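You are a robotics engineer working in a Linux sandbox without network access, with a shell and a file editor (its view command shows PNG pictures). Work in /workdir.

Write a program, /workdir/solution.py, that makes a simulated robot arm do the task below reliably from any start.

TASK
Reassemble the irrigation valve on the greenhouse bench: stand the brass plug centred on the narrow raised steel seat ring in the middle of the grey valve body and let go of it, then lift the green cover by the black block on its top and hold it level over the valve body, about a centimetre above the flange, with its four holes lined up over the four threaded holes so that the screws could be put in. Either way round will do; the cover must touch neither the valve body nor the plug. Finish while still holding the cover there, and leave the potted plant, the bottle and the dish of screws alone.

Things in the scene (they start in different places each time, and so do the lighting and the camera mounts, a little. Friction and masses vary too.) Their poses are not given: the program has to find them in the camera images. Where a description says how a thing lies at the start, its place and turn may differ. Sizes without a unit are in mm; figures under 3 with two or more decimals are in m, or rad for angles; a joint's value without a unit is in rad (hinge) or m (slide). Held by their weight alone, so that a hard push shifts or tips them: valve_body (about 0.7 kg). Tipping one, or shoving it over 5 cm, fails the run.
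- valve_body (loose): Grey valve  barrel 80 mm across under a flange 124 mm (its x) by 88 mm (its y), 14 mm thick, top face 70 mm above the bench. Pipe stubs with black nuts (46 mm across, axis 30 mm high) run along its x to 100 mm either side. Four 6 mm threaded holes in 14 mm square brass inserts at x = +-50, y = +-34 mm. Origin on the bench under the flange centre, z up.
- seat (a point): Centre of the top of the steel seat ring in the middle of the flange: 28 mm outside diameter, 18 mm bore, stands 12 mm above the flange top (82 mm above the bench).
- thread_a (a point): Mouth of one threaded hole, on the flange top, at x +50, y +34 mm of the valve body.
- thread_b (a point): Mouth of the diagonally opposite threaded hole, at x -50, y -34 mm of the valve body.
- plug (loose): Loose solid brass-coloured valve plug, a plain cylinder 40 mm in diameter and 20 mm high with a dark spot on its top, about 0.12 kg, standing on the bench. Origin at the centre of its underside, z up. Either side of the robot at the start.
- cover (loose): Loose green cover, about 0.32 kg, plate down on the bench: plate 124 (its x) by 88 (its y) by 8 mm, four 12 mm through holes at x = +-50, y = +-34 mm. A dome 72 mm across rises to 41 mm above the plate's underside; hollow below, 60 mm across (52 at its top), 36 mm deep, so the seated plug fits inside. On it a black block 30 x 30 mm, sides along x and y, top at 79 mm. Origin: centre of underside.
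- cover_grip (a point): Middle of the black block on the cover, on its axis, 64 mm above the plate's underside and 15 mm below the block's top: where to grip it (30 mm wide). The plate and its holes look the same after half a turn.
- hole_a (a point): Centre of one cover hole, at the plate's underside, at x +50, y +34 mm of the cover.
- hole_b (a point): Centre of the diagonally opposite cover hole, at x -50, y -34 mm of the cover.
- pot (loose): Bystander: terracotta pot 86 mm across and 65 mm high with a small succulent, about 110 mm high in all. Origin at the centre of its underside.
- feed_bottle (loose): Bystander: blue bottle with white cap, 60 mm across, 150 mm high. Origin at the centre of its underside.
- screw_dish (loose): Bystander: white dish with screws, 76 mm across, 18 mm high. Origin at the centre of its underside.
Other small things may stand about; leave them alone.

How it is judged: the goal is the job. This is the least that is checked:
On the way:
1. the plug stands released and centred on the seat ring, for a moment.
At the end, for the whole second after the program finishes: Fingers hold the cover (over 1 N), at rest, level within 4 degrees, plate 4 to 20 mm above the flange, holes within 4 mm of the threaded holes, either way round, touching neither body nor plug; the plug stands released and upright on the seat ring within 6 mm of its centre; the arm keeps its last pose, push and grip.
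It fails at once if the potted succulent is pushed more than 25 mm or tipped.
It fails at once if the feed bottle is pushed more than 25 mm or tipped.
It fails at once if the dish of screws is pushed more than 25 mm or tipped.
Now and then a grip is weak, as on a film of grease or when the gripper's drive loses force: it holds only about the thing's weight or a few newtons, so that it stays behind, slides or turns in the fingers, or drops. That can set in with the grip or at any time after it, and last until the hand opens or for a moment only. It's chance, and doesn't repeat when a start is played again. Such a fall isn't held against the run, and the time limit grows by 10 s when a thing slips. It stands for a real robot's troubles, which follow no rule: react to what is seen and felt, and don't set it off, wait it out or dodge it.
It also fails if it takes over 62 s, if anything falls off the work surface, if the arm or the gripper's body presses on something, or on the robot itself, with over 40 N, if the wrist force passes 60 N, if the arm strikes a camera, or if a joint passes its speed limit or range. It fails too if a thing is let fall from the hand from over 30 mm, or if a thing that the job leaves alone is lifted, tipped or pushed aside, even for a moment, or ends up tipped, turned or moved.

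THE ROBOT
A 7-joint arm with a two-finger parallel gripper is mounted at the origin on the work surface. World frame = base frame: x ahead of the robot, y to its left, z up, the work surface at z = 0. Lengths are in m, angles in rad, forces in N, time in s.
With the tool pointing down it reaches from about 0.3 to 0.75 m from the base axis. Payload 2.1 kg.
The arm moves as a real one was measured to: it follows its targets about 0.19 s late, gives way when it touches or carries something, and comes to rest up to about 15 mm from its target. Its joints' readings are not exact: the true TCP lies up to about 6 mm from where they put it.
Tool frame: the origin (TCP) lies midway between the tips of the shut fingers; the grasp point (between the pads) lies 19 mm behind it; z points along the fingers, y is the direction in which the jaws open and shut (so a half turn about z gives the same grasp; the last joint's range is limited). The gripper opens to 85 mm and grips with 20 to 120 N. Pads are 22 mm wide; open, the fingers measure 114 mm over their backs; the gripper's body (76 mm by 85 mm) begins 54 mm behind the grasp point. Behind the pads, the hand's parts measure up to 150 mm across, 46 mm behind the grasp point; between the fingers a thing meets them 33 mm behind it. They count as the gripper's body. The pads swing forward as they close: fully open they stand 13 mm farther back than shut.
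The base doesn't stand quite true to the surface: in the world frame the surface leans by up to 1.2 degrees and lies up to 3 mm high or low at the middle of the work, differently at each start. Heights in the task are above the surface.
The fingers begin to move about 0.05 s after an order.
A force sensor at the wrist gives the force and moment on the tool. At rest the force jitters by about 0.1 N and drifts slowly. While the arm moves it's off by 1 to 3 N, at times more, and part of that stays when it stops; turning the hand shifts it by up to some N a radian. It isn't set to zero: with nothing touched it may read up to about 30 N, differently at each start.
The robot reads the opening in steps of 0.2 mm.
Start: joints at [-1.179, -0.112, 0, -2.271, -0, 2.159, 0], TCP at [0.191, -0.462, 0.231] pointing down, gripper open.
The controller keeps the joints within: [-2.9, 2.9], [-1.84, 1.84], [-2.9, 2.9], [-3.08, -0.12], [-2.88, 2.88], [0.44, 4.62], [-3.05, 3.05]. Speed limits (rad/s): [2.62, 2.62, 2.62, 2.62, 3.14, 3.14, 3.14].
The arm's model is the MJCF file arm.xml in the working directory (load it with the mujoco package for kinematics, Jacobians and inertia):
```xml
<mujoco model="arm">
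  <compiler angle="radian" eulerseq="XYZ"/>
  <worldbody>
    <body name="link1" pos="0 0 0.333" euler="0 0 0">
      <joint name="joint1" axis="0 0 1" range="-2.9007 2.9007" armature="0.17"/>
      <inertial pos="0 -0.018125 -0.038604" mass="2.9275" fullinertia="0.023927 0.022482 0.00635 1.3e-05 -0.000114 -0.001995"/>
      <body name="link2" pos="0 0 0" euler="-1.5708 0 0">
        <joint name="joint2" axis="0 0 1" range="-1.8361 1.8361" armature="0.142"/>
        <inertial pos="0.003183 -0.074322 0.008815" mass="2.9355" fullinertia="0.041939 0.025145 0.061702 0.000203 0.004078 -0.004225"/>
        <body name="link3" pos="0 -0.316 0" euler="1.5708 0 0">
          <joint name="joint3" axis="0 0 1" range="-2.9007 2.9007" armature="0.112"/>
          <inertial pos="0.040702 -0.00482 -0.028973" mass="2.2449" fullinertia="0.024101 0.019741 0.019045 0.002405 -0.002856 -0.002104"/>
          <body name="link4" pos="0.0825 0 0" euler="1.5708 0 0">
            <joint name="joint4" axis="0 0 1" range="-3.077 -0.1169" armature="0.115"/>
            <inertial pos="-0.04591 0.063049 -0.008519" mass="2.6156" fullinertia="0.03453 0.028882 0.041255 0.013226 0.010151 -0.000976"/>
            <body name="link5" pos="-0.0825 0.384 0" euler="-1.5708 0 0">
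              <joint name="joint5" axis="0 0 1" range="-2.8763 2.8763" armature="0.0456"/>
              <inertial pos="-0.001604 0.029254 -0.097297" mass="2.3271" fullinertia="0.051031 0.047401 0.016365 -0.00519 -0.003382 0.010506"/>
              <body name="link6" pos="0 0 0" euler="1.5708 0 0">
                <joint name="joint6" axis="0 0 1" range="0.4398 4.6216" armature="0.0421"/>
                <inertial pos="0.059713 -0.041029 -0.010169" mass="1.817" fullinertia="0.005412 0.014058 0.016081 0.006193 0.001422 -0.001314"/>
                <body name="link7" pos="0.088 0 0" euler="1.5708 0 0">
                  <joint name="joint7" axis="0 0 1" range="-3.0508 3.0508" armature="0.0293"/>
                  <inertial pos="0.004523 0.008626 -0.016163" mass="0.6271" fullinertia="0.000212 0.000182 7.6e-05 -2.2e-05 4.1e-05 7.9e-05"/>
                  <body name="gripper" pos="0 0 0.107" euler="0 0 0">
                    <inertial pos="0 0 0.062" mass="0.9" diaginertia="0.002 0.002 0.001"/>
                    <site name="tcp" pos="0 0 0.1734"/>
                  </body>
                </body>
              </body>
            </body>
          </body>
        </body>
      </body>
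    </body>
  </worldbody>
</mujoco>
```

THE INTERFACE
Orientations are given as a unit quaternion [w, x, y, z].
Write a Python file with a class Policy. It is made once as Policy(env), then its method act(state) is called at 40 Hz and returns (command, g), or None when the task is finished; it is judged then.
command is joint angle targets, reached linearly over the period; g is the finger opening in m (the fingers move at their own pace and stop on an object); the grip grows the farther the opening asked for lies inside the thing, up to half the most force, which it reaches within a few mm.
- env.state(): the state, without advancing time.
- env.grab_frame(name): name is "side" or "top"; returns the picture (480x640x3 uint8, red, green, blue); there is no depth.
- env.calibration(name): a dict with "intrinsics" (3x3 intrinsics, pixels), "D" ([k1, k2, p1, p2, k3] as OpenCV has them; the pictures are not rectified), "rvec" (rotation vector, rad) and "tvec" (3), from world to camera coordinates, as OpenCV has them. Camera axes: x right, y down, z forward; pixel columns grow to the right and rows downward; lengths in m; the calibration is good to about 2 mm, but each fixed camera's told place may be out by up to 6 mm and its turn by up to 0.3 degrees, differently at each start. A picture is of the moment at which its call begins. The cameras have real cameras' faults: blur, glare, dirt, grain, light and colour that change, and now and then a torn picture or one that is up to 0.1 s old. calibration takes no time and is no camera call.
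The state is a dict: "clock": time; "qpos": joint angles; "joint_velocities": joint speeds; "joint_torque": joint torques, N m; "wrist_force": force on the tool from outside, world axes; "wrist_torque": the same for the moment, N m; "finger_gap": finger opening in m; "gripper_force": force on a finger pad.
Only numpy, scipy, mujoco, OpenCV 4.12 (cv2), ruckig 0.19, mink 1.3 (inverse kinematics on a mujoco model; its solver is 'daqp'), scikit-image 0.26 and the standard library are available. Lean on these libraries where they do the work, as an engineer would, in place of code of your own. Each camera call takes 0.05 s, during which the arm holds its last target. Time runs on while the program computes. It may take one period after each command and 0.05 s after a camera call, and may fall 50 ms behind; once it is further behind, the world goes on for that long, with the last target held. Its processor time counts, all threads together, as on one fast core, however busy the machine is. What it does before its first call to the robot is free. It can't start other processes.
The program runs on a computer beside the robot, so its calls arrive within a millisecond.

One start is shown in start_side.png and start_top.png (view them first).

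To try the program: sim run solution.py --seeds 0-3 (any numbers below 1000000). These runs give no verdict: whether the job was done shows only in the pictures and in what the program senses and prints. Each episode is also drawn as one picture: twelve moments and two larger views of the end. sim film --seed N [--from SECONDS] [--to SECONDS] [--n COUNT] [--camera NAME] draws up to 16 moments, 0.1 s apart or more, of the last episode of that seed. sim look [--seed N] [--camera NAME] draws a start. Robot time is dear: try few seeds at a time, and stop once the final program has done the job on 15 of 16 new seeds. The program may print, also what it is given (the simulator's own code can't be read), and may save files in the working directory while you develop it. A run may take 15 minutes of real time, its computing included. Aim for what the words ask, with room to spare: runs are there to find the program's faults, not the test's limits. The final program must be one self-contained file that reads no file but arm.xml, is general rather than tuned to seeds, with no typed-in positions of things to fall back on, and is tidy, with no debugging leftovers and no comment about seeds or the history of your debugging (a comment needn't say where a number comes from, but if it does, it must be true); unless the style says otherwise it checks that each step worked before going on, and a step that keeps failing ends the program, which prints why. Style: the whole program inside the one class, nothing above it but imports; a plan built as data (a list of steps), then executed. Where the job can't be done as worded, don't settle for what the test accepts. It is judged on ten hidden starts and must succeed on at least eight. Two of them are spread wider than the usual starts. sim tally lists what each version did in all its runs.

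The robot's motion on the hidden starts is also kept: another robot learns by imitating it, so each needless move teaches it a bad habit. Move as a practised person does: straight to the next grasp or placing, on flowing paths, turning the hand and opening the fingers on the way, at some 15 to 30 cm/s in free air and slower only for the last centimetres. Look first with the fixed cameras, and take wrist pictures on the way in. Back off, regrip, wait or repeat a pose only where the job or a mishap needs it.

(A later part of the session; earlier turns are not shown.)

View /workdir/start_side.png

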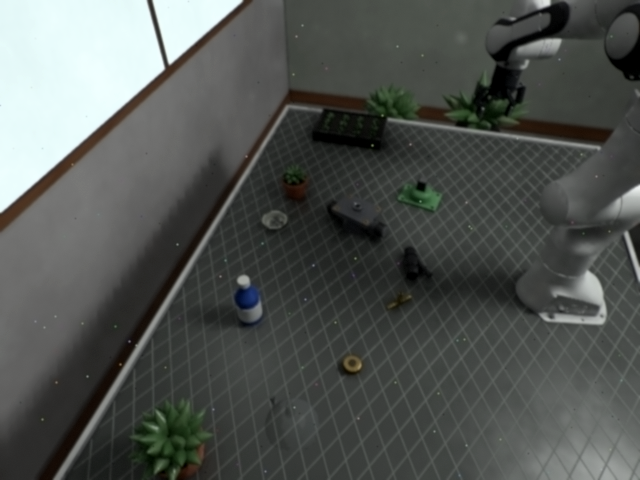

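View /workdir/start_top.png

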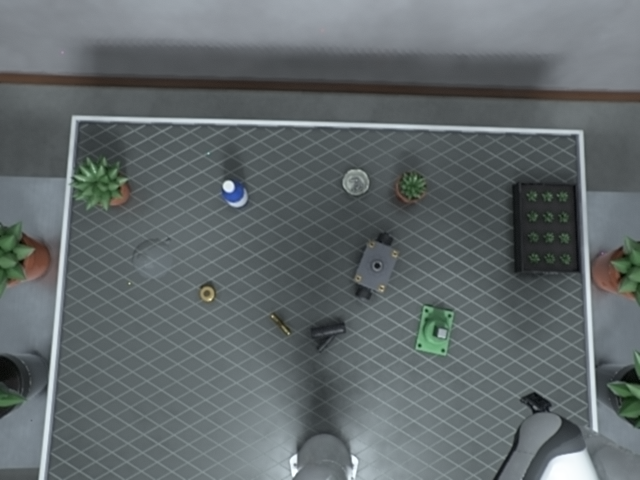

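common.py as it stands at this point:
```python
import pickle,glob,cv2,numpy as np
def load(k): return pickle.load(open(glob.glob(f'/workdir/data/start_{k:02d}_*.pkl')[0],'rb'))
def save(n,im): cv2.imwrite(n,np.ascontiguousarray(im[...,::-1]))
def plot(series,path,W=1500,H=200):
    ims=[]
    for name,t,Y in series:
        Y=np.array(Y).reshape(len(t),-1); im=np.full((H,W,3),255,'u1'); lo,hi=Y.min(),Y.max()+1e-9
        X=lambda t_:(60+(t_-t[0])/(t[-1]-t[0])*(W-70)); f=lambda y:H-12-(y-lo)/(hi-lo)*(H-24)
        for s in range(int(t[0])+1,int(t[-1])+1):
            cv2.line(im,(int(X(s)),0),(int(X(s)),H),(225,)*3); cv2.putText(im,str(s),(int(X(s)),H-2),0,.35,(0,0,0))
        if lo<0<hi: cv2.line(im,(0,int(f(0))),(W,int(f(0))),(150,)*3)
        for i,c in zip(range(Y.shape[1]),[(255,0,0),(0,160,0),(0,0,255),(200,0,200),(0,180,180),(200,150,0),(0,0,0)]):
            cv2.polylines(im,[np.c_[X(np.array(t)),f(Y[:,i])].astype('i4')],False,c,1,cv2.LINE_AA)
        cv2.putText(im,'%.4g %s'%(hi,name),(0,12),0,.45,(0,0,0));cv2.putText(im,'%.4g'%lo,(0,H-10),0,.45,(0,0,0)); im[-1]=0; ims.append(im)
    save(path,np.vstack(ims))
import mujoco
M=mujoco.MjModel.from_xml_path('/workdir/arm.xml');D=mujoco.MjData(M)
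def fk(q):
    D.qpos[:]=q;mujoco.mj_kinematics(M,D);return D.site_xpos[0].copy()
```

```bash
cd /workdir; cat > solution.py <<'E'
import cv2
import mink
import mujoco
import numpy as np
import ruckig
from scipy.interpolate import BSpline


class Policy:
    """Seats the plug on the valve, then holds the cover lined up over the flange.

    Drawings of the parts are fitted to the pictures. One Kalman filter joins these
    fits with what the fingers feel, and so also learns the errors of the cameras,
    the bench and the joint readings. The plan is a list of steps; after a mishap
    the robot looks again and makes a new list from what it sees.

    Poses are [x, y, z, tilt about x, tilt about y, yaw], or 4x4 frames (named T).
    """

    class Mishap(Exception):
        """A step did not work out."""

    # The parts and the job.
    FLANGE, SEAT, PLUG_HEIGHT = 0.070, 0.082, 0.020
    CORNERS = np.array([[1, 1], [-1, 1], [-1, -1], [1, -1]])
    HOLES = np.c_[CORNERS * [0.050, 0.034], np.zeros(4)]
    COVER_GAP = 0.011
    GRASPS = {  # width, opening on the way in, height of the TCP on the part, weight
        "plug": {"width": 0.040, "opening": 0.072, "height": 0.004, "weight": 1.2},
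        "cover": {"width": 0.030, "opening": 0.062, "height": 0.049, "weight": 3.1},
    }
    FIRM_GRIP = 30.0
    MAX_FAILURES = 4

    # Upright cylinders [x, y, radius, top] that enclose each thing, in its own frame.
    BULK = {
        "valve": [[0.025, 0, 0.057, 0.070], [-0.025, 0, 0.057, 0.070], [0, 0, 0.014, 0.082],
                  [0.08, 0, 0.03, 0.053], [-0.08, 0, 0.03, 0.053]],
        "cover": [[0.025, 0, 0.057, 0.008], [-0.025, 0, 0.057, 0.008], [0, 0, 0.036, 0.041],
                  [0, 0, 0.021, 0.079]],
        "plug": [[0, 0, 0.020, 0.020]],
        "bottle": [[0, 0, 0.033, 0.150]],
        "pot": [[0, 0, 0.050, 0.110]],
        "dish": [[0, 0, 0.040, 0.020]],
    }

    # The filter's state, in blocks, with their standard deviations at the start.
    PRIORS = {
        "side": [0.002] * 3 + [0.003] * 3 + [0.002],  # turn, shift, focal length
        "top": [0.002] * 3 + [0.003] * 3 + [0.002],
        "bench": [0.002, 0.01, 0.01],                 # height, lean
        "joints": [0.003] * 7,                        # true minus read
        "valve": [0.0] * 6,                           # poses on the bench
        "plug": [0.0] * 6,
        "cover": [0.0] * 6,
        "grip": [0.0] * 6,                            # pose of the held part in the hand
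    }
    STANDING = [0.02, 0.02, 1e-4, 1e-3, 1e-3, 0.2]
    FALLEN = [0.02, 0.02, 0.02, 0.2, 0.2, 0.2]

    # Pictures are used as three channels: brightness, brassiness and greenness.
    CHANNELS = np.array([[0.3, 0.59, 0.11], [0.7, 0.0, -0.7], [-0.62, 1.0, -0.38]])
    BLUR = {"top": (0.7, 2.2), "side": (1.1, 2.45)}  # of brightness and of colour, pixels
    # Regions of a drawing; those from DETAIL on are holes, inserts and spots.
    GROUND, HIDDEN, CURVED, FACE, WALL, DETAIL = 0, 1, 2, 3, 4, 8
    # Per channel: noise everywhere, and more of it in GROUND, HIDDEN and CURVED.
    NOISE = np.array([[0.05, 0.3, 2.0, 0.4], [0.02, 0.015, 0.3, 0.03], [0.015, 0.01, 0.3, 0.08]])

    # The arm's response: joint and Cartesian springs and dampers, friction, delay.
    STIFFNESS = np.array([40, 30, 50, 25, 35, 25, 10.0]), np.repeat([400, 15.0], 3)
    DAMPING = np.array([4.6, 6.9, 5.8, 5.8, 3.5, 2.3, 1.2]), np.repeat([35, 2.0], 3)
    FRICTION = np.array([0.6, 0.8, 0.4, 0.65, 0.45, 0.45, 0.3])
    DT, DELAY_TICKS = 0.025, 4
    DOWN = np.diag([1.0, -1.0, -1.0, 1.0])  # the tool frame in the z-up "hand" frame

    def __init__(self, env):
        cv2.setNumThreads(1)
        self.env = env
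        self.model = mujoco.MjModel.from_xml_path("arm.xml")
        self.data = mujoco.MjData(self.model)
        self.ik = mink.Configuration(self.model)
        self.reach = mink.FrameTask("tcp", "site", 1.0, 1.0)
        self.elbow = mink.PostureTask(self.model, [0, 0, 0.05, 0, 0, 0, 0])
        self.elbow.set_target(np.zeros(7))
        self.drawings = self.make_drawings()

        ends = np.cumsum([len(s) for s in self.PRIORS.values()])
        self.at = {k: np.arange(e - len(s), e) for (k, s), e in zip(self.PRIORS.items(), ends)}
        self.x = np.zeros(ends[-1])
        self.P = np.diag(np.concatenate(list(self.PRIORS.values())) ** 2)
        self.places = {}    # bystanders' positions
        self.origins = {}   # where plug and cover stood at first
        self.held = None

        self.cameras = {name: env.calibration(name) for name in ("top", "side")}
        self.state = env.state()
        self.start = self.hand(self.x, self.state["qpos"])
        self.opening = 0.085
        self.integral, self.sliding = np.zeros(7), np.zeros(7)
        self.force = np.array(self.state["wrist_force"])
        self.stay_here()
        self.program = self.execute()

    def act(self, state):
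        self.state = state
        self.force += 0.5 * (state["wrist_force"] - self.force)
        if next(self.program, "done") == "done":
            return None
        return self.servo(), self.opening

    # ------------------------------------------------------------------ the plan

    def make_plan(self):
        """The steps that lead from the scene as last seen to the goal."""
        plan = []
        if self.cover_on_valve() and not self.cover_closed():
            return [(self.pick, "cover"), (self.set_aside, "cover"), (self.look_again, "plug")]
        if not self.cover_closed() and self.plug_error() > 0.003:
            plan += [(self.pick, "plug"), (self.bring, "plug"), (self.seat, "plug")]
        return plan + [(self.pick, "cover"), (self.bring, "cover"), (self.line_up, "cover")]

    def execute(self):
        failures = {}
        plan = [(self.survey, "scene")]
        while True:
            step, name = plan.pop(0)
            try:
                yield from step(name)
            except self.Mishap as mishap:
                label = f"{step.__name__} {name}"
                failures[label] = failures.get(label, 0) + 1
                print(f"{self.state['clock']:.1f} s: {label}: {mishap}")
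                if failures[label] == self.MAX_FAILURES:
                    print(f"Giving up: '{label}' keeps failing.")
                    return
                if step == self.survey:
                    plan = [(step, name)]
                else:
                    plan = [(self.set_aside, self.held)] if self.held else []
                    plan.append((self.look_again, name))
                continue
            if step == self.line_up:
                return
            plan = plan or self.make_plan()

    def plug_error(self):
        seat = self.x[self.at["valve"]][:3] + [0, 0, self.SEAT]
        off = self.x[self.at["plug"]][:3] - seat
        return np.linalg.norm(off * [1, 1, 0.5])

    def cover_on_valve(self):
        cover = self.x[self.at["cover"]]
        return cover[2] > 0.01 or np.hypot(*cover[3:5]) > 0.1

    def cover_closed(self):
        """Whether the cover lies flat and centred on the flange, with the plug inside."""
        off = self.x[self.at["cover"]] - self.x[self.at["valve"]] - [0, 0, self.FLANGE, 0, 0, 0]
        return np.linalg.norm(off[:3]) < 0.005 and np.hypot(*off[3:5]) < 0.06

    # ----------------------------------------------------------------- the steps

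    def survey(self, _):
        """Find everything from where the arm starts."""
        yield
        views = {cam: self.photograph(cam) for cam in self.cameras}
        found = {name: self.search(name, {"top": views["top"]}, [0.0]) for name in ("valve", "cover", "plug")}
        for name, pose in found.items():
            self.forget(name, pose, self.STANDING)
        self.find_bystanders(views["top"])
        for name in found:
            seen = [self.locate(name, cam, view) for cam, view in views.items()]
            if not seen[0]:
                raise self.Mishap(f"cannot make out the {name}")
            self.origins[name] = self.x[self.at[name]]

    def pick(self, name):
        grasp = self.GRASPS[name]
        self.opening = grasp["opening"]
        self.last_grasp = None
        yield from self.travel(self.choose_grasp(name), leave=0.045, arrive=0.07)
        yield from self.settle(0.002, 0.3)
        for _ in range(3):
            yield from self.move_fingers(grasp["width"] - 0.010)
            if abs(self.state["finger_gap"] - grasp["width"]) > 0.004:
                raise self.Mishap(f"the fingers closed to {self.state['finger_gap'] * 1000:.0f} mm")
            self.take_hold(name)
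            if self.state["gripper_force"] > self.FIRM_GRIP:
                return
            self.let_go()
            yield from self.move_fingers(grasp["width"] + 0.015)
        raise self.Mishap("the grip stays weak")

    def bring(self, name):
        """Carry the part to just above its place and see how it sits in the hand."""
        height = self.SEAT + (0.018 if name == "plug" else self.PLUG_HEIGHT + 0.022)
        if name == "cover" and self.cover_closed():
            return
        yield from self.travel(self.over_valve(height), leave=0.06, arrive=0.02)
        yield from self.settle(0.002, 0.3)
        yield from self.inspect_grip()

    def seat(self, name):
        """Lower the plug until the ring bears it, let go, and check where it stands."""
        yield from self.touch_down(self.over_valve(self.SEAT, keep_yaw=True), 0.008)
        plug = self.pose(np.linalg.inv(self.bench(self.x)) @ self.part(name, self.x))
        if abs(plug[2] - self.SEAT) < 0.006:
            self.update(lambda x: (np.linalg.inv(self.bench(x)) @ self.part(name, x))[2:3, 3] - self.SEAT,
                        0.0004, ["bench", "joints", "grip"])
        yield from self.move_fingers(0.066)
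        self.let_go()
        if not self.locate(name, "side", self.photograph("side")):
            raise self.Mishap("the plug is not seen on the seat")
        if self.plug_error() > 0.003:
            raise self.Mishap(f"the plug stands {self.plug_error() * 1000:.1f} mm off centre")

    def line_up(self, name):
        """Bring the cover to its final height and correct it until it is seen to be right."""
        for _ in range(4):
            yield from self.shift(self.over_valve(self.FLANGE + self.COVER_GAP), 0.08)
            yield from self.settle(0.0007, 0.8)
            yield from self.inspect_grip()
            T = np.linalg.inv(self.part("valve", self.x)) @ self.part(name, self.x)
            holes = self.apply(T, self.HOLES)
            miss = np.linalg.norm(holes[:, :2] - np.sign(T[0, 0]) * self.HOLES[:, :2], axis=1).max()
            gaps = holes[:, 2] - self.FLANGE
            if miss < 0.0015 and abs(gaps - self.COVER_GAP).max() < 0.003:
                print(f"Holding the cover {gaps.mean() * 1000:.1f} mm up, holes within {miss * 1000:.1f} mm (estimated).")
                return
        raise self.Mishap("the holes will not line up")

    def set_aside(self, name):
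        """Put the held part back where it first stood, so that it can be gripped afresh."""
        place = self.bench(self.x) @ self.frame(self.origins[name])
        here = self.commanded()
        goal = self.pose(place @ np.linalg.inv(self.frame(self.x[self.at["grip"]])))
        goal[5] = self.nearest_yaw(goal[5], here[5], goal) if name == "cover" else here[5]
        if np.hypot(*(goal - here)[:2]) > 0.02:
            yield from self.travel(goal + [0, 0, 0.03, 0, 0, 0], leave=0.06, arrive=0.04, careful=False)
        yield from self.touch_down(goal, 0.025, careful=False)
        yield from self.move_fingers(self.GRASPS[name]["opening"])
        self.let_go()

    def look_again(self, name):
        """Find a part after a mishap: under the hand if it is there, else with the arm drawn back."""
        yield from self.move_fingers(self.GRASPS[name]["opening"])
        yield from self.settle(0.003, 0.2)
        pose = self.x[self.at[name]]
        if abs(pose[2]) < 0.01 and np.hypot(*(self.commanded() - pose)[:2]) < 0.05:
            self.forget(name, pose * [1, 1, 0, 0, 0, 1], [0.004, 0.004, 1e-4, 1e-3, 1e-3, 0.05])
            if self.locate(name, "side", self.photograph("side")):
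                return
        yield from self.travel(self.lookout(), leave=0.06, arrive=0.0, careful=False)
        yield from self.settle(0.003, 0.2)
        views = {cam: self.photograph(cam) for cam in self.cameras}
        self.refind("cover", views)
        if self.cover_on_valve():
            return
        self.refind("plug", views)
        self.forget("valve", self.x[self.at["valve"]], [0.005, 0.005, 1e-4, 1e-3, 1e-3, 0.05])
        if not any([self.locate("valve", cam, view) for cam, view in views.items()]):
            raise self.Mishap("cannot make out the valve")

    # ------------------------------------------------------ grasping and holding

    def choose_grasp(self, name):
        """The hand pose on a part that leaves the fingers room and needs least turning."""
        T = self.part(name, self.x)
        now = self.commanded()[5]
        if name == "plug":
            T = self.frame([*T[:3, 3], *self.x[self.at["bench"]][1:], 0])
        step = np.pi / 18 if name == "plug" else np.pi / 2
        choices = []
        for turn in np.arange(0, 2 * np.pi, step):
            pose = self.pose(T @ self.frame([0, 0, self.GRASPS[name]["height"], 0, 0, turn]))
            pose[5] = self.nearest_yaw(pose[5], now, pose, 2 * np.pi)
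            if name == "plug":
                later = self.viewing_yaw(pose[5])
            else:
                later = self.nearest_yaw(self.x[self.at["valve"]][5] + turn, pose[5], self.x[self.at["valve"]])
            room = self.clearances(pose[None], skip=name).min()
            cost = 0.5 * abs(pose[5] - now) + abs(later - pose[5]) + 200 * max(0.025 - room, 0)
            choices.append((cost, *pose))
        return np.array(min(choices)[1:])

    def viewing_yaw(self, near):
        """A yaw at which the side camera sees between the fingers when they are over the valve."""
        valve = self.x[self.at["valve"]]
        sight = self.eye("side") - valve[:3]
        square = self.nearest_yaw(np.arctan2(sight[1], sight[0]), near, valve)
        return np.clip(near, square - 0.2, square + 0.2)

    @staticmethod
    def nearest_yaw(yaw, near, pose, period=np.pi):
        """Of the yaws that are `period` apart, the closest that the last joint reaches at pose."""
        yaws = yaw + period * np.arange(-4, 5)
        strain = np.maximum(abs(yaws - np.arctan2(pose[1], pose[0])) - 2.75, 0)
        return yaws[np.argmin(abs(yaws - near) + 100 * strain)]

    def over_valve(self, height, keep_yaw=False):
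        """The hand pose that puts the held part level on the valve's axis at this height."""
        grip = self.frame(self.x[self.at["grip"]])
        T = self.part("valve", self.x) @ self.frame([0, 0, height, 0, 0, 0])
        now = self.commanded()[5]
        if self.held == "cover":
            goals = [self.pose(T @ self.frame([0, 0, 0, 0, 0, turn]) @ np.linalg.inv(grip)) for turn in (0, np.pi)]
            yaw = self.nearest_yaw(goals[0][5], now, goals[0])
            goal = max(goals, key=lambda g: np.cos(g[5] - yaw))
            return np.r_[goal[:5], yaw]
        goal = np.r_[0, 0, 0, self.x[self.at["bench"]][1:], now if keep_yaw else self.viewing_yaw(now)]
        goal[:3] = T[:3, 3] - (self.frame(goal) @ grip)[:3, 3]
        return goal

    def take_hold(self, name):
        """Closing centres the part between the pads and squares the cover's block to them."""
        q = self.state["qpos"]

        def in_hand(x):
            return self.pose(np.linalg.inv(self.hand(x, q)) @ self.bench(x) @ self.frame(x[self.at[name]]))

        guess = in_hand(self.x)
        square = np.round(guess[5] / (np.pi / 2)) * np.pi / 2
        across = self.hand(self.x, q)[:2, 1]
        block = self.at[name]
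        self.P[np.ix_(block[:2], block[:2])] += np.outer(across, across) * 0.01 ** 2
        self.P[block[5], block[5]] += 0.1 ** 2
        if name == "plug":
            self.x[block[5]] -= guess[5]
            square = 0.0
        middle = [0, 0, self.GRASPS[name]["height"] + 0.01]
        self.update(lambda x: np.r_[self.apply(self.frame(in_hand(x)), middle)[1], self.wrap(in_hand(x)[5] - square)],
                    [0.0004, 0.005], ["bench", "joints", name])
        if name == "cover":
            self.locate(name, "side", self.photograph("side"))
            self.state = self.env.state()
        self.forget("grip", in_hand(self.x), [0.05] * 3 + [0.3] * 3)
        self.update(lambda x: self.wrap(x[self.at["grip"]] - in_hand(x)),
                    [0.0004] * 3 + [0.005, 0.005, 0.003], ["bench", "joints", name, "grip"])
        self.held = name

    def let_go(self, lost=False):
        """From here on the part rests where the hand left it, or, if lost, somewhere below."""
        name, self.held = self.held, None
        if name is None:
            return
        q = self.state["qpos"]

        def on_bench(x):
            return self.pose(np.linalg.inv(self.bench(x)) @ self.hand(x, q) @ self.frame(x[self.at["grip"]]))

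        if not lost:
            self.forget(name, on_bench(self.x), [0.05] * 3 + [0.3] * 3)
            self.update(lambda x: self.wrap(x[self.at[name]] - on_bench(x)),
                        [0.0008, 0.0008, 0.0003, 0.005, 0.005, 0.01], ["bench", "joints", name, "grip"])

    def check_held(self):
        if self.held and self.state["finger_gap"] < self.GRASPS[self.held]["width"] - 0.005:
            self.let_go(lost=True)
            raise self.Mishap("it slipped out of the fingers")

    def inspect_grip(self):
        """Measure the held part with the side camera. A plug may have slid; the cover must not."""
        name = self.held
        view = self.photograph("side")
        yield
        self.check_held()
        if name == "plug":
            if self.locate(name, "side", view, gate=12):
                return
            block = self.at["grip"][[0, 2]]
            self.P[block, block] += np.square([0.002, 0.008])
        if not self.locate(name, "side", view):
            raise self.Mishap("it has moved in the fingers")
        if name == "cover" and self.state["gripper_force"] < self.FIRM_GRIP:
            raise self.Mishap("the grip has gone weak")

    # -------------------------------------------------------------------- motion

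    def commanded(self):
        """The hand's pose on the reference trajectory, with its yaw unwrapped by the joints."""
        q = self.trail[-1]
        pose = self.pose(self.hand(self.x, q))
        pose[5] = q[0] - q[6] + self.wrap(pose[5] - q[0] + q[6])
        return pose

    def lookout(self):
        """A pose beside the base from which the arm hides the bench from neither camera."""
        here = self.commanded()
        pose = np.r_[self.start[:3, 3], 0, 0, 0]
        pose[5] = self.nearest_yaw(here[5], here[5], pose)
        return pose

    def clearances(self, poses, skip=None):
        """Gaps [pose, piece of hand or load, piece of obstacle], all taken as upright cylinders."""
        finger = self.opening / 2 + 0.006 if not self.held else 0.028
        pieces = [[0, s * finger, 0.0, 0.013] for s in (-1, 1)]
        pieces += [[0, s * 0.056, 0.045, 0.022] for s in (-1, 1)] + [[0, 0, 0.07, 0.047], [0, 0, 0.17, 0.09]]
        if self.held:
            grip = self.frame(self.x[self.at["grip"]])
            pieces += [[*self.apply(grip, [x, y, 0]), r] for x, y, r, _ in self.BULK[self.held][:2]]
        pieces = np.array(pieces)
        things = np.concatenate([self.bulk(name) for name in self.BULK if name not in (skip, self.held)])
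        c, s = np.cos(poses[:, 5:]), np.sin(poses[:, 5:])
        px = poses[:, :1] + c * pieces[:, 0] - s * pieces[:, 1]
        py = poses[:, 1:2] + s * pieces[:, 0] + c * pieces[:, 1]
        beside = np.hypot(px[..., None] - things[:, 0], py[..., None] - things[:, 1]) - pieces[:, 3:] - things[:, 2]
        above = (poses[:, 2:3] + pieces[:, 2])[..., None] - things[:, 3]
        return np.maximum(beside, above)

    def bulk(self, name):
        """A thing's cylinders [x, y, radius, top] in the world."""
        if name in self.at:
            T = self.part(name, self.x)
        else:
            T = self.bench(self.x) @ self.frame([*self.places[name], 0, 0, 0, 0])
        shape = np.array(self.BULK[name])
        tops = self.apply(T, shape[:, [0, 1, 3]])
        return np.c_[tops[:, :2], shape[:, 2], tops[:, 2]]

    @staticmethod
    def spline(points):
        n, k = len(points), min(3, len(points) - 1)
        return BSpline(np.r_[[0] * k, np.linspace(0, 1, n - k + 1), [1] * k], np.array(points), k)

    def travel(self, goal, leave, arrive, careful=True):
        """One flowing arc: up from the start, over whatever is between, down onto the goal."""
        start = self.commanded()
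        up = np.eye(6)[2]
        axis = np.r_[self.frame(goal)[:3, 2], 0, 0, 0]
        span = np.hypot(*(goal - start)[:2])
        if span < 0.02 and start[2] > goal[2] - 0.01:
            middle = np.r_[goal[:2], max(start[2], goal[2]), goal[3:]]
            return (yield from self.follow(self.spline([start, middle, (middle + goal) / 2, goal]), 0.15, careful))
        leave *= start[2] < 0.2
        corner = min(0.1 / span, 1 / 3)
        for cruise in np.arange(0.0, 0.31, 0.01):
            a, b = start + leave * up, goal + arrive * axis
            between = [a + f * (b - a) for f in (corner, 1 - corner)]
            for p in between:
                p[2] = max(p[2], cruise)
                p[:2] *= max(1.0, 0.36 / np.hypot(*p[:2]))
            for p in (a, b):
                p[2] = max(p[2], cruise - 0.02)
            points = [start] + [(start + a) / 2, a] * bool(leave) + between + [b, (b + goal) / 2] * bool(arrive) + [goal]
            path = self.spline(points)
            gaps = self.clearances(path(np.linspace(0, 1, 60)))
            if (gaps >= np.minimum(np.minimum(gaps[0], gaps[-1]) - 0.003, 0.025)).all():
                break
        yield from self.follow(path, 0.27, careful)

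    def shift(self, goal, speed):
        """A short move that lines up first and then goes straight down or up."""
        start = self.commanded()
        lined = [np.r_[goal[:2], start[2] + f * (goal[2] - start[2]), goal[3:]] for f in (0.3, 0.65)]
        yield from self.follow(self.spline([start, *lined, goal]), speed)

    def touch_down(self, goal, doubt, careful=True):
        """Lower the load onto a surface expected at goal, creeping from `doubt` above it."""
        start = self.commanded()
        down = -np.eye(6)[2]
        lined = np.r_[goal[:2], (start[2] + goal[2]) / 2, goal[3:]]
        path = self.spline([start, (start + 2 * lined) / 3, lined, goal, goal + 0.006 * down, goal + 0.012 * down])
        touched = yield from self.follow(path, 0.06, careful, creep=doubt + 0.012)
        if careful and not touched:
            raise self.Mishap("no contact was felt")

    def follow(self, path, speed, careful=True, creep=0.0):
        """Run along a path, braking if the load is lost or something is hit.

        With `creep`, that much of the end is taken slowly and a light touch from
        below ends the move; the result tells whether it did.
        """
        u = np.linspace(0, 1, 400)
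        s = np.r_[0, np.cumsum(np.linalg.norm(np.diff(path(u), axis=0) * [1, 1, 1, 0.2, 0.2, 0.2], axis=1))]
        timer, now, then = ruckig.Ruckig(1, self.DT), ruckig.InputParameter(1), ruckig.OutputParameter(1)
        now.target_position, now.max_velocity = [s[-1]], [speed]
        now.max_acceleration, now.max_jerk = [0.6 if speed > 0.1 else 0.3], [3.0]
        offsets = self.x[self.at["joints"]]
        self.ik.update(self.trail[-1] + offsets)
        rest, trouble, result = self.force.copy(), None, ruckig.Result.Working
        while result == ruckig.Result.Working:
            if creep and s[-1] - now.current_position[0] < creep + 0.003:
                now.max_velocity = [0.018]
            result = timer.update(now, then)
            then.pass_to_input(now)
            self.reach.set_target(mink.SE3.from_matrix(self.frame(path(np.interp(now.current_position[0], s, u))) @ self.DOWN))
            for _ in range(2):
                self.ik.integrate_inplace(mink.solve_ik(self.ik, [self.reach, self.elbow], 1.0, "daqp", damping=1e-8), 1.0)
            self.reference = self.ik.q - offsets
            yield
            push = self.force - rest
            if creep and push[2] > (1.6 if now.current_velocity[0] < 0.025 else 3.0):
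                self.stay_here()
                return True
            if np.linalg.norm(push) > 16:
                self.stay_here()
                raise self.Mishap("the hand ran into something")
            try:
                self.check_held()
            except self.Mishap as mishap:
                trouble = mishap
                now.control_interface = ruckig.ControlInterface.Velocity
                now.max_acceleration, now.max_jerk = [1.2], [10.0]
        if trouble:
            raise trouble
        return False

    def settle(self, tolerance, limit):
        """Let the arm, which follows late, arrive at its reference."""
        for _ in range(round(limit / self.DT)):
            yield
            off = self.hand(self.x, self.state["qpos"]) - self.hand(self.x, self.reference)
            error = np.linalg.norm(off[:3, 3]) + 0.04 * np.linalg.norm(off[:3, 0])
            if error < tolerance and abs(self.state["joint_velocities"]).max() < 0.015:
                return

    def move_fingers(self, opening):
        """Order an opening and wait until the fingers reach it or stop on something."""
        self.opening = opening
        gaps = []
        while len(gaps) < 40 and abs(self.state["finger_gap"] - opening) > 0.003:
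            yield
            gaps.append(self.state["finger_gap"])
            if len(gaps) > 6 and np.ptp(gaps[-3:]) < 0.0005:
                return

    def stay_here(self):
        self.reference = np.array(self.state["qpos"])
        self.trail = [self.reference] * (self.DELAY_TICKS + 1)

    def servo(self):
        """Joint targets that make the soft, late arm track the reference."""
        self.trail = self.trail[1:] + [self.reference]
        q0, q1, q2 = self.trail[-3:]
        velocity, acceleration = (q2 - q1) / self.DT, (q2 - 2 * q1 + q0) / self.DT ** 2
        error = self.trail[0] - self.state["qpos"]
        self.integral = np.clip(self.integral + 3.0 * self.DT * error, -0.05, 0.05)
        self.sliding = np.clip(self.sliding + self.DT * (1000 * velocity + 2000 * error), -1, 1)

        self.data.qpos[:] = q2
        mujoco.mj_forward(self.model, self.data)
        J, torque = np.zeros((6, 7)), np.zeros(7)
        mujoco.mj_jacBody(self.model, self.data, J[:3], J[3:], self.model.body("gripper").id)
        mujoco.mj_mulM(self.model, self.data, torque, acceleration)
        stiffness, damping = (np.diag(joint) + J.T * tool @ J for joint, tool in (self.STIFFNESS, self.DAMPING))
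        torque += damping @ (velocity + acceleration * self.DT / 2) + self.FRICTION * self.sliding
        if self.held:
            torque += J[2] * self.GRASPS[self.held]["weight"]
        target = q2 + 0.6 * error + self.integral + np.linalg.solve(stiffness, torque)
        return np.clip(target, self.model.jnt_range[:, 0] + 0.03, self.model.jnt_range[:, 1] - 0.03)

    # ------------------------------------------------------ geometry and the filter

    @staticmethod
    def wrap(angle):
        return (angle + np.pi) % (2 * np.pi) - np.pi

    @staticmethod
    def frame(pose):
        c, s = np.cos(pose[5]), np.sin(pose[5])
        T = np.eye(4)
        T[:3, :3] = cv2.Rodrigues(np.array([pose[3], pose[4], 0.0]))[0] @ [[c, -s, 0], [s, c, 0], [0, 0, 1]]
        T[:3, 3] = pose[:3]
        return T

    @staticmethod
    def pose(T):
        tilt = np.array([-T[1, 2], T[0, 2]]) / np.sinc(np.arccos(min(T[2, 2], 1.0)) / np.pi)
        return np.r_[T[:3, 3], tilt, np.arctan2(T[1, 0] - T[0, 1], T[0, 0] + T[1, 1])]

    @staticmethod
    def apply(T, points):
        return points @ T[:3, :3].T + T[:3, 3]

    def bench(self, x):
        height, about_x, about_y = x[self.at["bench"]]
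        return self.frame([0, 0, height + 0.5 * about_y, about_x, about_y, 0])

    def hand(self, x, q):
        self.data.qpos[:] = q + x[self.at["joints"]]
        mujoco.mj_kinematics(self.model, self.data)
        T = np.eye(4)
        T[:3, :3], T[:3, 3] = self.data.site_xmat[0].reshape(3, 3), self.data.site_xpos[0]
        return T @ self.DOWN

    def part(self, name, x):
        if name == self.held:
            return self.hand(x, self.state["qpos"]) @ self.frame(x[self.at["grip"]])
        return self.bench(x) @ self.frame(x[self.at[name]])

    def eye(self, cam):
        return -cv2.Rodrigues(self.cameras[cam]["rvec"])[0].T @ self.cameras[cam]["tvec"]

    def project(self, cam, points, x):
        told, error = self.cameras[cam], x[self.at[cam]]
        p = (points @ cv2.Rodrigues(told["rvec"])[0].T + told["tvec"] + error[3:6]) @ cv2.Rodrigues(error[:3])[0].T
        n = p[:, :2] / p[:, 2:]
        r2 = (n * n).sum(1, keepdims=True)
        K, D = told["intrinsics"], told["D"]
        return n * (1 + r2 * (D[0] + r2 * (D[1] + r2 * D[4]))) * (1 + error[6]) * K.diagonal()[:2] + K[:2, 2]

    def forget(self, block, value, sigma):
        i = self.at[block]
        self.x[i], self.P[i], self.P[:, i] = value, 0, 0
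        self.P[i, i] = np.square(sigma)

    def update(self, residual, sigma, blocks, gate=np.inf):
        """Kalman update towards residual(x) = 0; refused if its chi-square passes the gate."""
        x = self.x
        for _ in range(2):
            r = residual(x)
            H = np.zeros((len(r), len(x)))
            for k in np.concatenate([self.at[b] for b in blocks]):
                nudged = x.copy()
                nudged[k] += 1e-6
                H[:, k] = (residual(nudged) - r) / 1e-6
            S = H @ self.P @ H.T + np.diag(np.broadcast_to(np.square(sigma), r.shape))
            gain = np.linalg.solve(S, H @ self.P).T
            surprise = r + H @ (self.x - x)
            x = self.x - gain @ surprise
        self.chi = surprise @ np.linalg.solve(S, surprise)
        if self.chi > gate:
            return False
        self.x, self.P = x, self.P - gain @ S @ gain.T
        return True

    # -------------------------------------------------------------------- vision

    def photograph(self, cam):
        """The median of three pictures, as channels in which the bench is grey and 1 bright."""
        a, b, c = (self.env.grab_frame(cam) for _ in range(3))
        image = np.maximum(np.minimum(a, b), np.minimum(np.maximum(a, b), c)).astype(np.float32)
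        spots = self.project(cam, np.mgrid[0.3:0.7:20j, -0.35:0.35:30j, 0:0:1j].reshape(3, -1).T, self.x)
        col, row = np.clip(spots.astype(int), 0, [639, 479]).T
        bench = image[row, col] + 1
        white = np.median(bench / bench.mean(1, keepdims=True), 0) * np.median(bench)
        return cv2.transform(image, self.CHANNELS / white)

    def plan_view(self, cam, view, height, step):
        """A view resampled onto a level grid above the bench; also the grid's x and y."""
        grid = np.mgrid[0.15:0.88:step, -0.55:0.55:step].transpose(1, 2, 0)
        points = np.c_[grid.reshape(-1, 2), np.full(grid[..., 0].size, height)]
        pixels = self.project(cam, self.apply(self.bench(self.x), points), self.x).reshape(grid.shape)
        return cv2.remap(view, pixels.astype(np.float32), None, cv2.INTER_LINEAR, borderMode=cv2.BORDER_REPLICATE), grid

    def likeness(self, name, flat, step):
        """Yields (yaw, map of how well the part matches a plan view at that yaw)."""
        if name == "valve":
            brass = flat[..., 1] / (cv2.blur(flat[..., 0], (9, 9)) + 0.3)
            spots = np.pad(cv2.GaussianBlur(brass, (0, 0), 1.5) - cv2.GaussianBlur(brass, (0, 0), 4), 25)
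            for yaw in np.radians(np.arange(-90, 90, 3)):
                inserts = np.round(self.apply(self.frame([0, 0, 0, 0, 0, yaw]), self.HOLES) / step).astype(int) + 25
                yield yaw, np.minimum.reduce([spots[i:i + len(flat), j:j + flat.shape[1]] for i, j, _ in inserts])
        elif name == "cover":
            green = np.clip(flat[..., 2] / (flat[..., 0] + 0.2), 0, 0.2)
            a, b = np.mgrid[-18:19, -18:19] * step
            for yaw in np.radians(np.arange(-90, 90, 7.5)):
                c, s = np.cos(yaw), np.sin(yaw)
                out = np.maximum(abs(c * a + s * b) - 0.062, abs(c * b - s * a) - 0.044)
                inner, outer = (out < 0) & (out > -0.015), (out > 0) & (out < 0.015)
                yield yaw, cv2.filter2D(green, -1, inner / inner.sum() - outer / outer.sum())
        else:
            brass = np.clip(flat[..., 1] / (flat[..., 0] + 0.2), 0, 0.3)
            disc = np.clip((0.02 - np.hypot(*np.mgrid[-11:12, -11:12]) * step) / step + 0.5, 0, 1).astype(np.float32)
            strength = np.minimum(cv2.filter2D(brass, -1, disc / disc.sum()) / 0.08, 1)
            yield 0.0, cv2.matchTemplate(np.pad(brass, 11), disc, cv2.TM_CCOEFF_NORMED) * strength

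    def search(self, name, views, heights):
        """The rough pose, at one of these heights, that best matches all the views."""
        step = 0.005 if name == "cover" else 0.003
        face = self.drawings[name][1][0, 2]
        best = []
        for z in heights:
            flats = [self.plan_view(cam, view, z + face, step) for cam, view in views.items()]
            for maps in zip(*(self.likeness(name, flat, step) for flat, _ in flats)):
                score = sum(m for _, m in maps)
                k = np.unravel_index(score.argmax(), score.shape)
                best.append((score[k], *flats[0][1][k], z, 0, 0, maps[0][0]))
        return np.array(max(best)[1:])

    def find_bystanders(self, view):
        """The bottle is the bluest disc, the plant the greenest beside the cover, the dish the brightest."""
        step = 0.005
        taken = [self.x[self.at[name]][:2] for name in ("cover", "valve", "plug")]
        for name, height, radius, colour in (("bottle", 0.10, 0.025, [0, -1, 0]), ("pot", 0.08, 0.035, [0, 0, 1]),
                                             ("dish", 0.015, 0.035, [1, 0, 0])):
            flat, grid = self.plan_view("top", view, height, step)
            r = np.hypot(*np.mgrid[-12:13, -12:13]) * step
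            inner, outer = r < radius, (r > radius + 0.008) & (r < radius + 0.025)
            score = cv2.filter2D(flat @ np.float32(colour), -1, inner / inner.sum() - outer / outer.sum())
            score[(np.hypot(*grid.transpose(2, 0, 1)) < 0.35) | (abs(grid[..., 1]) > 0.48) | (grid[..., 0] < 0.3)] = 0
            for place in taken:
                score[np.linalg.norm(grid - place, axis=2) < 0.065] = 0
            self.places[name] = grid[np.unravel_index(score.argmax(), score.shape)]
            taken.append(self.places[name])

    def refind(self, name, views):
        """Locate a part that may have fallen onto the bench or the valve."""
        pose = self.search(name, views, [0.0, 0.025, 0.05, self.FLANGE, self.SEAT])
        near_valve = np.hypot(*(pose - self.x[self.at["valve"]])[:2]) < (0.17 if name == "cover" else 0.12)
        pose[2] *= near_valve
        for _ in range(3 if pose[2] else 1):
            self.forget(name, pose, self.FALLEN if pose[2] else self.STANDING)
            seen = [self.locate(name, cam, view) for cam, view in views.items()]
            pose = self.x[self.at[name]]
        if not (all(seen) if pose[2] > 0.01 else seen[0]):
            raise self.Mishap(f"cannot make out the {name}")

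    def make_drawings(self):
        """Per part: its convex pieces (region, points) in drawing order, and four marks on its face."""
        angles = np.linspace(0, 2 * np.pi, 24, endpoint=False)

        def disc(r, z, at=(0, 0)):
            return np.c_[at[0] + r * np.cos(angles), at[1] + r * np.sin(angles), np.full(24, z)]

        def rect(w, d, z, at=(0, 0)):
            return np.c_[self.CORNERS * [w / 2, d / 2] + at[:2], np.full(4, z)]

        low, high = rect(0.124, 0.088, 0), rect(0.124, 0.088, 0.008)
        cover = [(self.WALL + k, np.r_[low[[k - 1, k]], high[[k - 1, k]]]) for k in range(4)]
        cover += [(self.FACE, high)] + [(self.DETAIL, disc(0.006, 0.008, h)) for h in self.HOLES]
        cover += [(self.CURVED, np.r_[disc(0.036, 0.008), disc(0.036, 0.025), disc(0.028, 0.041)]),
                  (self.HIDDEN, np.r_[rect(0.03, 0.03, 0.041), rect(0.03, 0.03, 0.079)])]
        valve = [(self.FACE, rect(0.124, 0.088, self.FLANGE))]
        valve += [(self.DETAIL + k, rect(0.014, 0.014, self.FLANGE, h)) for k, h in enumerate(self.HOLES)]
        valve += [(self.DETAIL + 4, disc(0.003, self.FLANGE, h)) for h in self.HOLES]
        valve += [(self.CURVED, np.r_[disc(0.014, self.FLANGE), disc(0.014, self.SEAT)]),
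                  (self.DETAIL + 5, disc(0.009, self.SEAT))]
        plug = [(self.WALL, np.r_[disc(0.02, 0), disc(0.02, 0.02)]), (self.FACE, disc(0.02, 0.02)),
                (self.DETAIL, disc(0.009, 0.02))]
        return {"valve": (valve, rect(0.1, 0.068, self.FLANGE)), "cover": (cover, rect(0.1, 0.068, 0.008)),
                "plug": (plug, rect(0.02, 0.02, 0.02))}

    def occluders(self, name, cam):
        """Convex point sets of the hand and of the things that may hide a part from a camera."""
        def box(xs, ys, zs):
            return np.array(np.meshgrid(xs, ys, zs)).reshape(3, -1).T

        ring = np.c_[np.cos(np.arange(12) * np.pi / 6), np.sin(np.arange(12) * np.pi / 6)]

        def cylinder(x, y, r, low, high):
            return np.concatenate([np.c_[ring * r + [x, y], np.full(12, z)] for z in (low, high)])

        half = self.state["finger_gap"] / 2
        hand = [cylinder(0, 0, 0.043, 0.072, 0.18), cylinder(0, 0, 0.055, 0.18, 0.4)]
        for side in (-1, 1):
            hand.append(box([-0.011, 0.011], side * np.array([half, half + 0.012]), [0.003, 0.04]))
            hand.append(np.r_[box([-0.018, 0.018], side * np.array([half, half + 0.022]), [0.04]),
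                              box([-0.018, 0.018], side * np.array([0.012, 0.068]), [0.08, 0.1])])
        T = self.hand(self.x, self.state["qpos"])
        shapes = [self.apply(T, points) for points in hand]
        eye, target = self.eye(cam), self.part(name, self.x)[:3, 3]
        for other in self.BULK.keys() - {name, self.held}:
            for x, y, r, top in self.bulk(other):
                nearer = cam == "top" or np.hypot(*(eye[:2] - [x, y])) < np.hypot(*(eye - target)[:2])
                if nearer and top > target[2] + self.drawings[name][1][0, 2] + 0.005:
                    shapes.append(cylinder(x, y, r, max(top - 0.15, 0) if other != "plug" else top - 0.02, top))
        return shapes

    def locate(self, name, cam, view, gate=40):
        """Fit a part's drawing to a view and, if the match is good, give it to the filter."""
        blocks = [cam, "joints", "grip"] if name == self.held else [cam, "bench", name]
        spread = np.sqrt(self.P.diagonal()[self.at[blocks[-1]]])
        freedom = np.r_[0.01, 0.01, spread[2], np.maximum(spread[3:], [0.03, 0.03, 0.05] if name == "cover" else 0)]
        if name == "plug":
            freedom[3:] = 1e-3
        T, match = self.fit(name, cam, view, self.part(name, self.x), freedom)
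        self.match, self.chi = match, -1
        if match < 0.8:
            return False
        marks = self.drawings[name][1]
        if name == "plug":
            marks = marks.mean(0, keepdims=True)
        pixels = self.project(cam, self.apply(T, marks), self.x)
        return self.update(lambda x: (self.project(cam, self.apply(self.part(name, x), marks), x) - pixels).ravel(),
                           0.2 if name == "plug" else 0.3, blocks, gate)

    def fit(self, name, cam, view, T, freedom):
        """Gauss-Newton fit of a part's blurred drawing to a view, starting from frame T.

        The regions' colours are solved for as well, so the lighting does not matter.
        Returns the frame and the correlation of the part's own colour with the picture.
        """
        pieces, marks = self.drawings[name]
        points = np.concatenate([p for _, p in pieces])
        cuts = np.cumsum([len(p) for _, p in pieces])[:-1]
        count, fine = max(region for region, _ in pieces) + 1, 4

        def pixels(points, change):
            return self.project(cam, self.apply(T @ self.frame(change), points), self.x)

        change = np.zeros(6)
        outline = pixels(points, change)
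        low = np.maximum(outline.min(0).astype(int) - 9, 0)
        high = np.minimum(outline.max(0).astype(int) + 10, [640, 480])
        width, height = high - low
        if min(width, height) < 20:
            return T, 0.0
        patch = view[low[1]:high[1], low[0]:high[0]].reshape(-1, 3)
        grid = np.c_[np.mgrid[:height, :width][::-1].reshape(2, -1).T + low, np.ones(len(patch))]
        u, v = ((grid[:, :2] - outline.mean(0)) / np.ptp(outline, axis=0)).T
        cell = (np.arange(height * fine)[:, None] // fine * width + np.arange(width * fine) // fine) * count
        hidden = [(self.HIDDEN, self.project(cam, shape, self.x)) for shape in self.occluders(name, cam)]
        trust = np.ones_like(patch)
        walls = slice(self.WALL, self.DETAIL)

        for iteration in range(12):
            polygons = list(zip([region for region, _ in pieces], np.split(pixels(points, change), cuts)))
            if name == "cover":
                polygons[:4] = sorted(polygons[:4], key=lambda wall: wall[1][:, 1].mean())
            labels = np.zeros(cell.shape, np.uint8)
            for region, polygon in polygons + hidden:
                corners = np.round(((polygon - low + 0.5) * fine - 0.5) * 16).astype(np.int32)
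                cv2.fillConvexPoly(labels, cv2.convexHull(corners), region, shift=4)
            shares = np.bincount((cell + labels).ravel(), minlength=len(patch) * count) / fine ** 2
            shares = shares.astype(np.float32).reshape(height, width, count)
            blurred = [cv2.GaussianBlur(shares, (0, 0), b).reshape(-1, count) for b in self.BLUR[cam]]
            used = (blurred[1][:, self.FACE:].sum(1) > 0.02) & (blurred[0][:, self.HIDDEN] < 0.3)
            if used.sum() < 100:
                return T, 0.0

            seen = pixels(marks, change)
            motion = np.stack([(pixels(marks, change + e) - seen) / 1e-5 for e in np.eye(6) * 1e-5], -1)
            flow = grid[used] @ np.linalg.lstsq(np.c_[seen, np.ones(4)], motion.reshape(4, 12), rcond=None)[0]
            information = np.diag(1 / np.square(freedom))
            pull = -information @ change
            for channel, noise in enumerate(self.NOISE):
                # Walls are darker shades of the face; face and ground may be unevenly lit.
                share = blurred[channel > 0]
                face = share[:, self.FACE] + 0.6 * share[:, walls].sum(1)
                basis = np.c_[share, face * u, face * v, face * u * v, share[:, 0] * u, share[:, 0] * v]
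                basis[:, self.FACE] = face
                ridge = np.r_[np.full(count, 0.01), np.full(5, 0.5 / noise[0] ** 2)]
                ridge[walls] = 0.5 / noise[0] ** 2
                sigma = np.sqrt(noise[0] ** 2 + np.square(share[used, :3] * noise[1:]).sum(1))
                weight, A = trust[used, channel] / sigma, basis[used]
                weighted = A.T * weight ** 2
                solver = np.linalg.inv(weighted @ A + np.diag(ridge)) @ weighted
                drawn = basis @ (solver @ patch[used, channel])
                error = patch[used, channel] - drawn[used]
                gy, gx = (g.ravel()[used, None] for g in np.gradient(drawn.reshape(height, width)))
                J = -gx * flow[:, :6] - gy * flow[:, 6:]
                reduced = (J - A @ (solver @ J)).T * (weight / 3) ** 2
                information += reduced @ J
                pull += (J.T * (weight / 3) ** 2) @ error
                if iteration >= 2:
                    trust[used, channel] = 1 / np.hypot(1, error / sigma / 2.5)
                if channel == (2 if name == "cover" else 1):
                    match = np.corrcoef(drawn[used], patch[used, channel])[0, 1]
            step = np.linalg.solve(information, pull)
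            change = change + step
            if iteration >= 3 and abs(motion @ step).max() < 0.06:
                break
        return T @ self.frame(change), match
E
cat > off.py <<'E'
from common import *; import time,importlib,solution
np.set_printoptions(precision=2,suppress=True,linewidth=200)
class Env:
    def __init__(s,d): s.d=d; s.i=0
    def calibration(s,n): return s.d['cal'][n]
    def state(s): return s.d['state']
    def grab_frame(s,n): s.i+=1; return s.d['fr'][n][s.i%3]
class P(solution.Policy):
    def locate(s,n,c,v,**k):
        r=super().locate(n,c,v,**k); s.rec.append((s.match,s.chi)); return r
if __name__=='__main__':
  R=[];ims=[]
  for k in range(32):
    d=load(k); p=P(Env(d)); p.rec=[]; t=time.process_time(); list(p.survey(0)); r=np.array(p.rec); R.append(r)
    print(k,r[:,0],r[:,1],'%.2f'%(time.process_time()-t))
    im=d['fr']['top'][0].copy()
    for n in p.places:
        for x,y,r,z in p.bulk(n):
            u=p.project('top',np.array([[x,y,z*.7]]),p.x)[0].astype(int); cv2.circle(im,tuple(u),int(r*380),(255,0,0))
    ims.append(im[130:330,170:470])
  print(np.mean(R,0).T,np.median(R,0).T)
  save('m.png',np.vstack([np.hstack(ims[i:i+4]) for i in range(0,32,4)]))
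E
OMP_NUM_THREADS=1 python off.py
```

View /workdir/m.png

```text
0 [0.98 0.99 0.99 1.   1.   1.  ] [ 0.03  2.39  0.66 14.4   0.04  5.77] 0.17
1 [0.96 0.97 0.98 0.99 0.99 0.99] [0.02 1.46 0.36 8.27 0.02 9.22] 0.14
2 [0.99 0.98 0.99 1.   1.   1.  ] [0.01 2.65 1.06 8.52 0.42 6.35] 0.17
3 [0.99 0.9  0.98 0.98 0.99 0.98] [ 0.01  0.8   0.58 10.98  0.06  3.43] 0.16
4 [0.96 0.93 0.99 0.99 0.99 0.99] [0.01 1.09 0.89 6.73 0.05 0.75] 0.16
5 [0.95 0.98 0.96 0.99 0.99 0.99] [ 0.01  0.33  0.36 14.4   0.02  2.92] 0.20
6 [0.99 0.98 0.97 0.99 0.99 1.  ] [0.01 1.73 0.66 8.59 0.21 5.01] 0.17
7 [0.96 0.74 0.97 1.   0.99 0.99] [ 0.   -1.    0.27  7.95  0.1   1.24] 0.20
8 [0.99 0.97 0.96 0.96 0.99 0.99] [0.03 0.77 1.73 5.19 0.01 2.2 ] 0.16
9 [0.98 0.97 0.99 0.99 1.   0.99] [0.02 1.66 0.39 6.35 0.16 0.46] 0.16
10 [1.   0.98 0.98 0.99 0.99 1.  ] [0.01 3.06 0.66 6.37 0.26 7.27] 0.17
11 [0.99 0.98 0.98 0.99 1.   0.99] [0.01 4.46 1.29 1.79 0.02 1.06] 0.17
12 [1.   0.96 0.97 0.97 1.   0.99] [0.01 0.62 1.02 3.79 0.04 5.3 ] 0.18
13 [0.98 0.96 0.99 0.99 0.99 0.99] [0.02 1.69 0.28 6.53 0.11 3.01] 0.16
14 [0.98 0.93 0.98 0.97 1.   0.99] [0.   1.41 1.4  7.89 0.02 1.59] 0.18
15 [0.99 0.99 0.98 0.99 1.   1.  ] [0.01 1.4  0.56 4.66 0.03 3.96] 0.16
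16 [0.99 0.99 0.97 0.99 1.   0.99] [0.   3.13 0.79 5.67 0.12 0.68] 0.16
17 [0.98 0.97 0.97 0.99 0.99 0.99] [0.02 3.84 0.43 2.01 0.22 0.54] 0.15
18 [0.97 0.98 0.98 0.98 1.   1.  ] [ 0.07  1.43  0.96 18.28  0.02  1.57] 0.18
19 [0.99 0.99 0.99 0.97 0.99 0.99] [0.03 1.04 0.46 1.72 0.21 5.06] 0.17
20 [0.96 0.99 0.99 0.99 0.99 0.99] [0.02 1.63 0.86 2.82 0.07 2.83] 0.14
21 [1.   0.98 0.97 0.98 0.99 0.99] [0.   2.83 0.51 8.05 0.02 3.18] 0.14
22 [0.99 0.99 0.98 0.98 1.   0.99] [ 0.    0.9   0.68 11.87  0.02  0.77] 0.14
23 [1.   0.96 0.98 0.99 1.   0.99] [0.02 0.26 2.39 5.23 0.11 8.16] 0.17
24 [0.99 0.98 0.99 0.99 1.   0.99] [0.   4.56 1.82 5.6  0.09 7.46] 0.15
25 [0.99 0.99 0.98 0.98 1.   1.  ] [ 0.02  0.61  1.75 18.33  0.22  2.24] 0.15
26 [0.95 0.98 0.98 0.98 0.99 0.99] [0.   4.12 0.68 5.68 0.08 1.02] 0.14
27 [1.   0.97 0.98 0.98 1.   1.  ] [ 0.02  4.73  2.26 16.91  0.13  1.31] 0.16
28 [1.   0.98 0.97 0.98 1.   0.99] [ 0.01  0.73  1.3  37.24  0.07  0.19] 0.16
29 [0.98 0.99 0.99 0.99 0.99 1.  ] [0.03 2.01 4.34 5.36 0.29 0.17] 0.16
30 [0.96 0.97 0.99 0.97 0.99 1.  ] [ 0.05  3.73  0.18 11.3   0.07  1.  ] 0.16
31 [0.98 0.99 0.99 0.98 1.   1.  ] [ 0.02  4.79  0.78 10.68  0.08  4.2 ] 0.15
[[0.98 0.97 0.98 0.99 0.99 0.99]
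 [0.02 2.03 1.01 9.04 0.1  3.12]] [[0.99 0.98 0.98 0.99 0.99 0.99]
 [0.01 1.64 0.73 7.31 0.08 2.53]]
```

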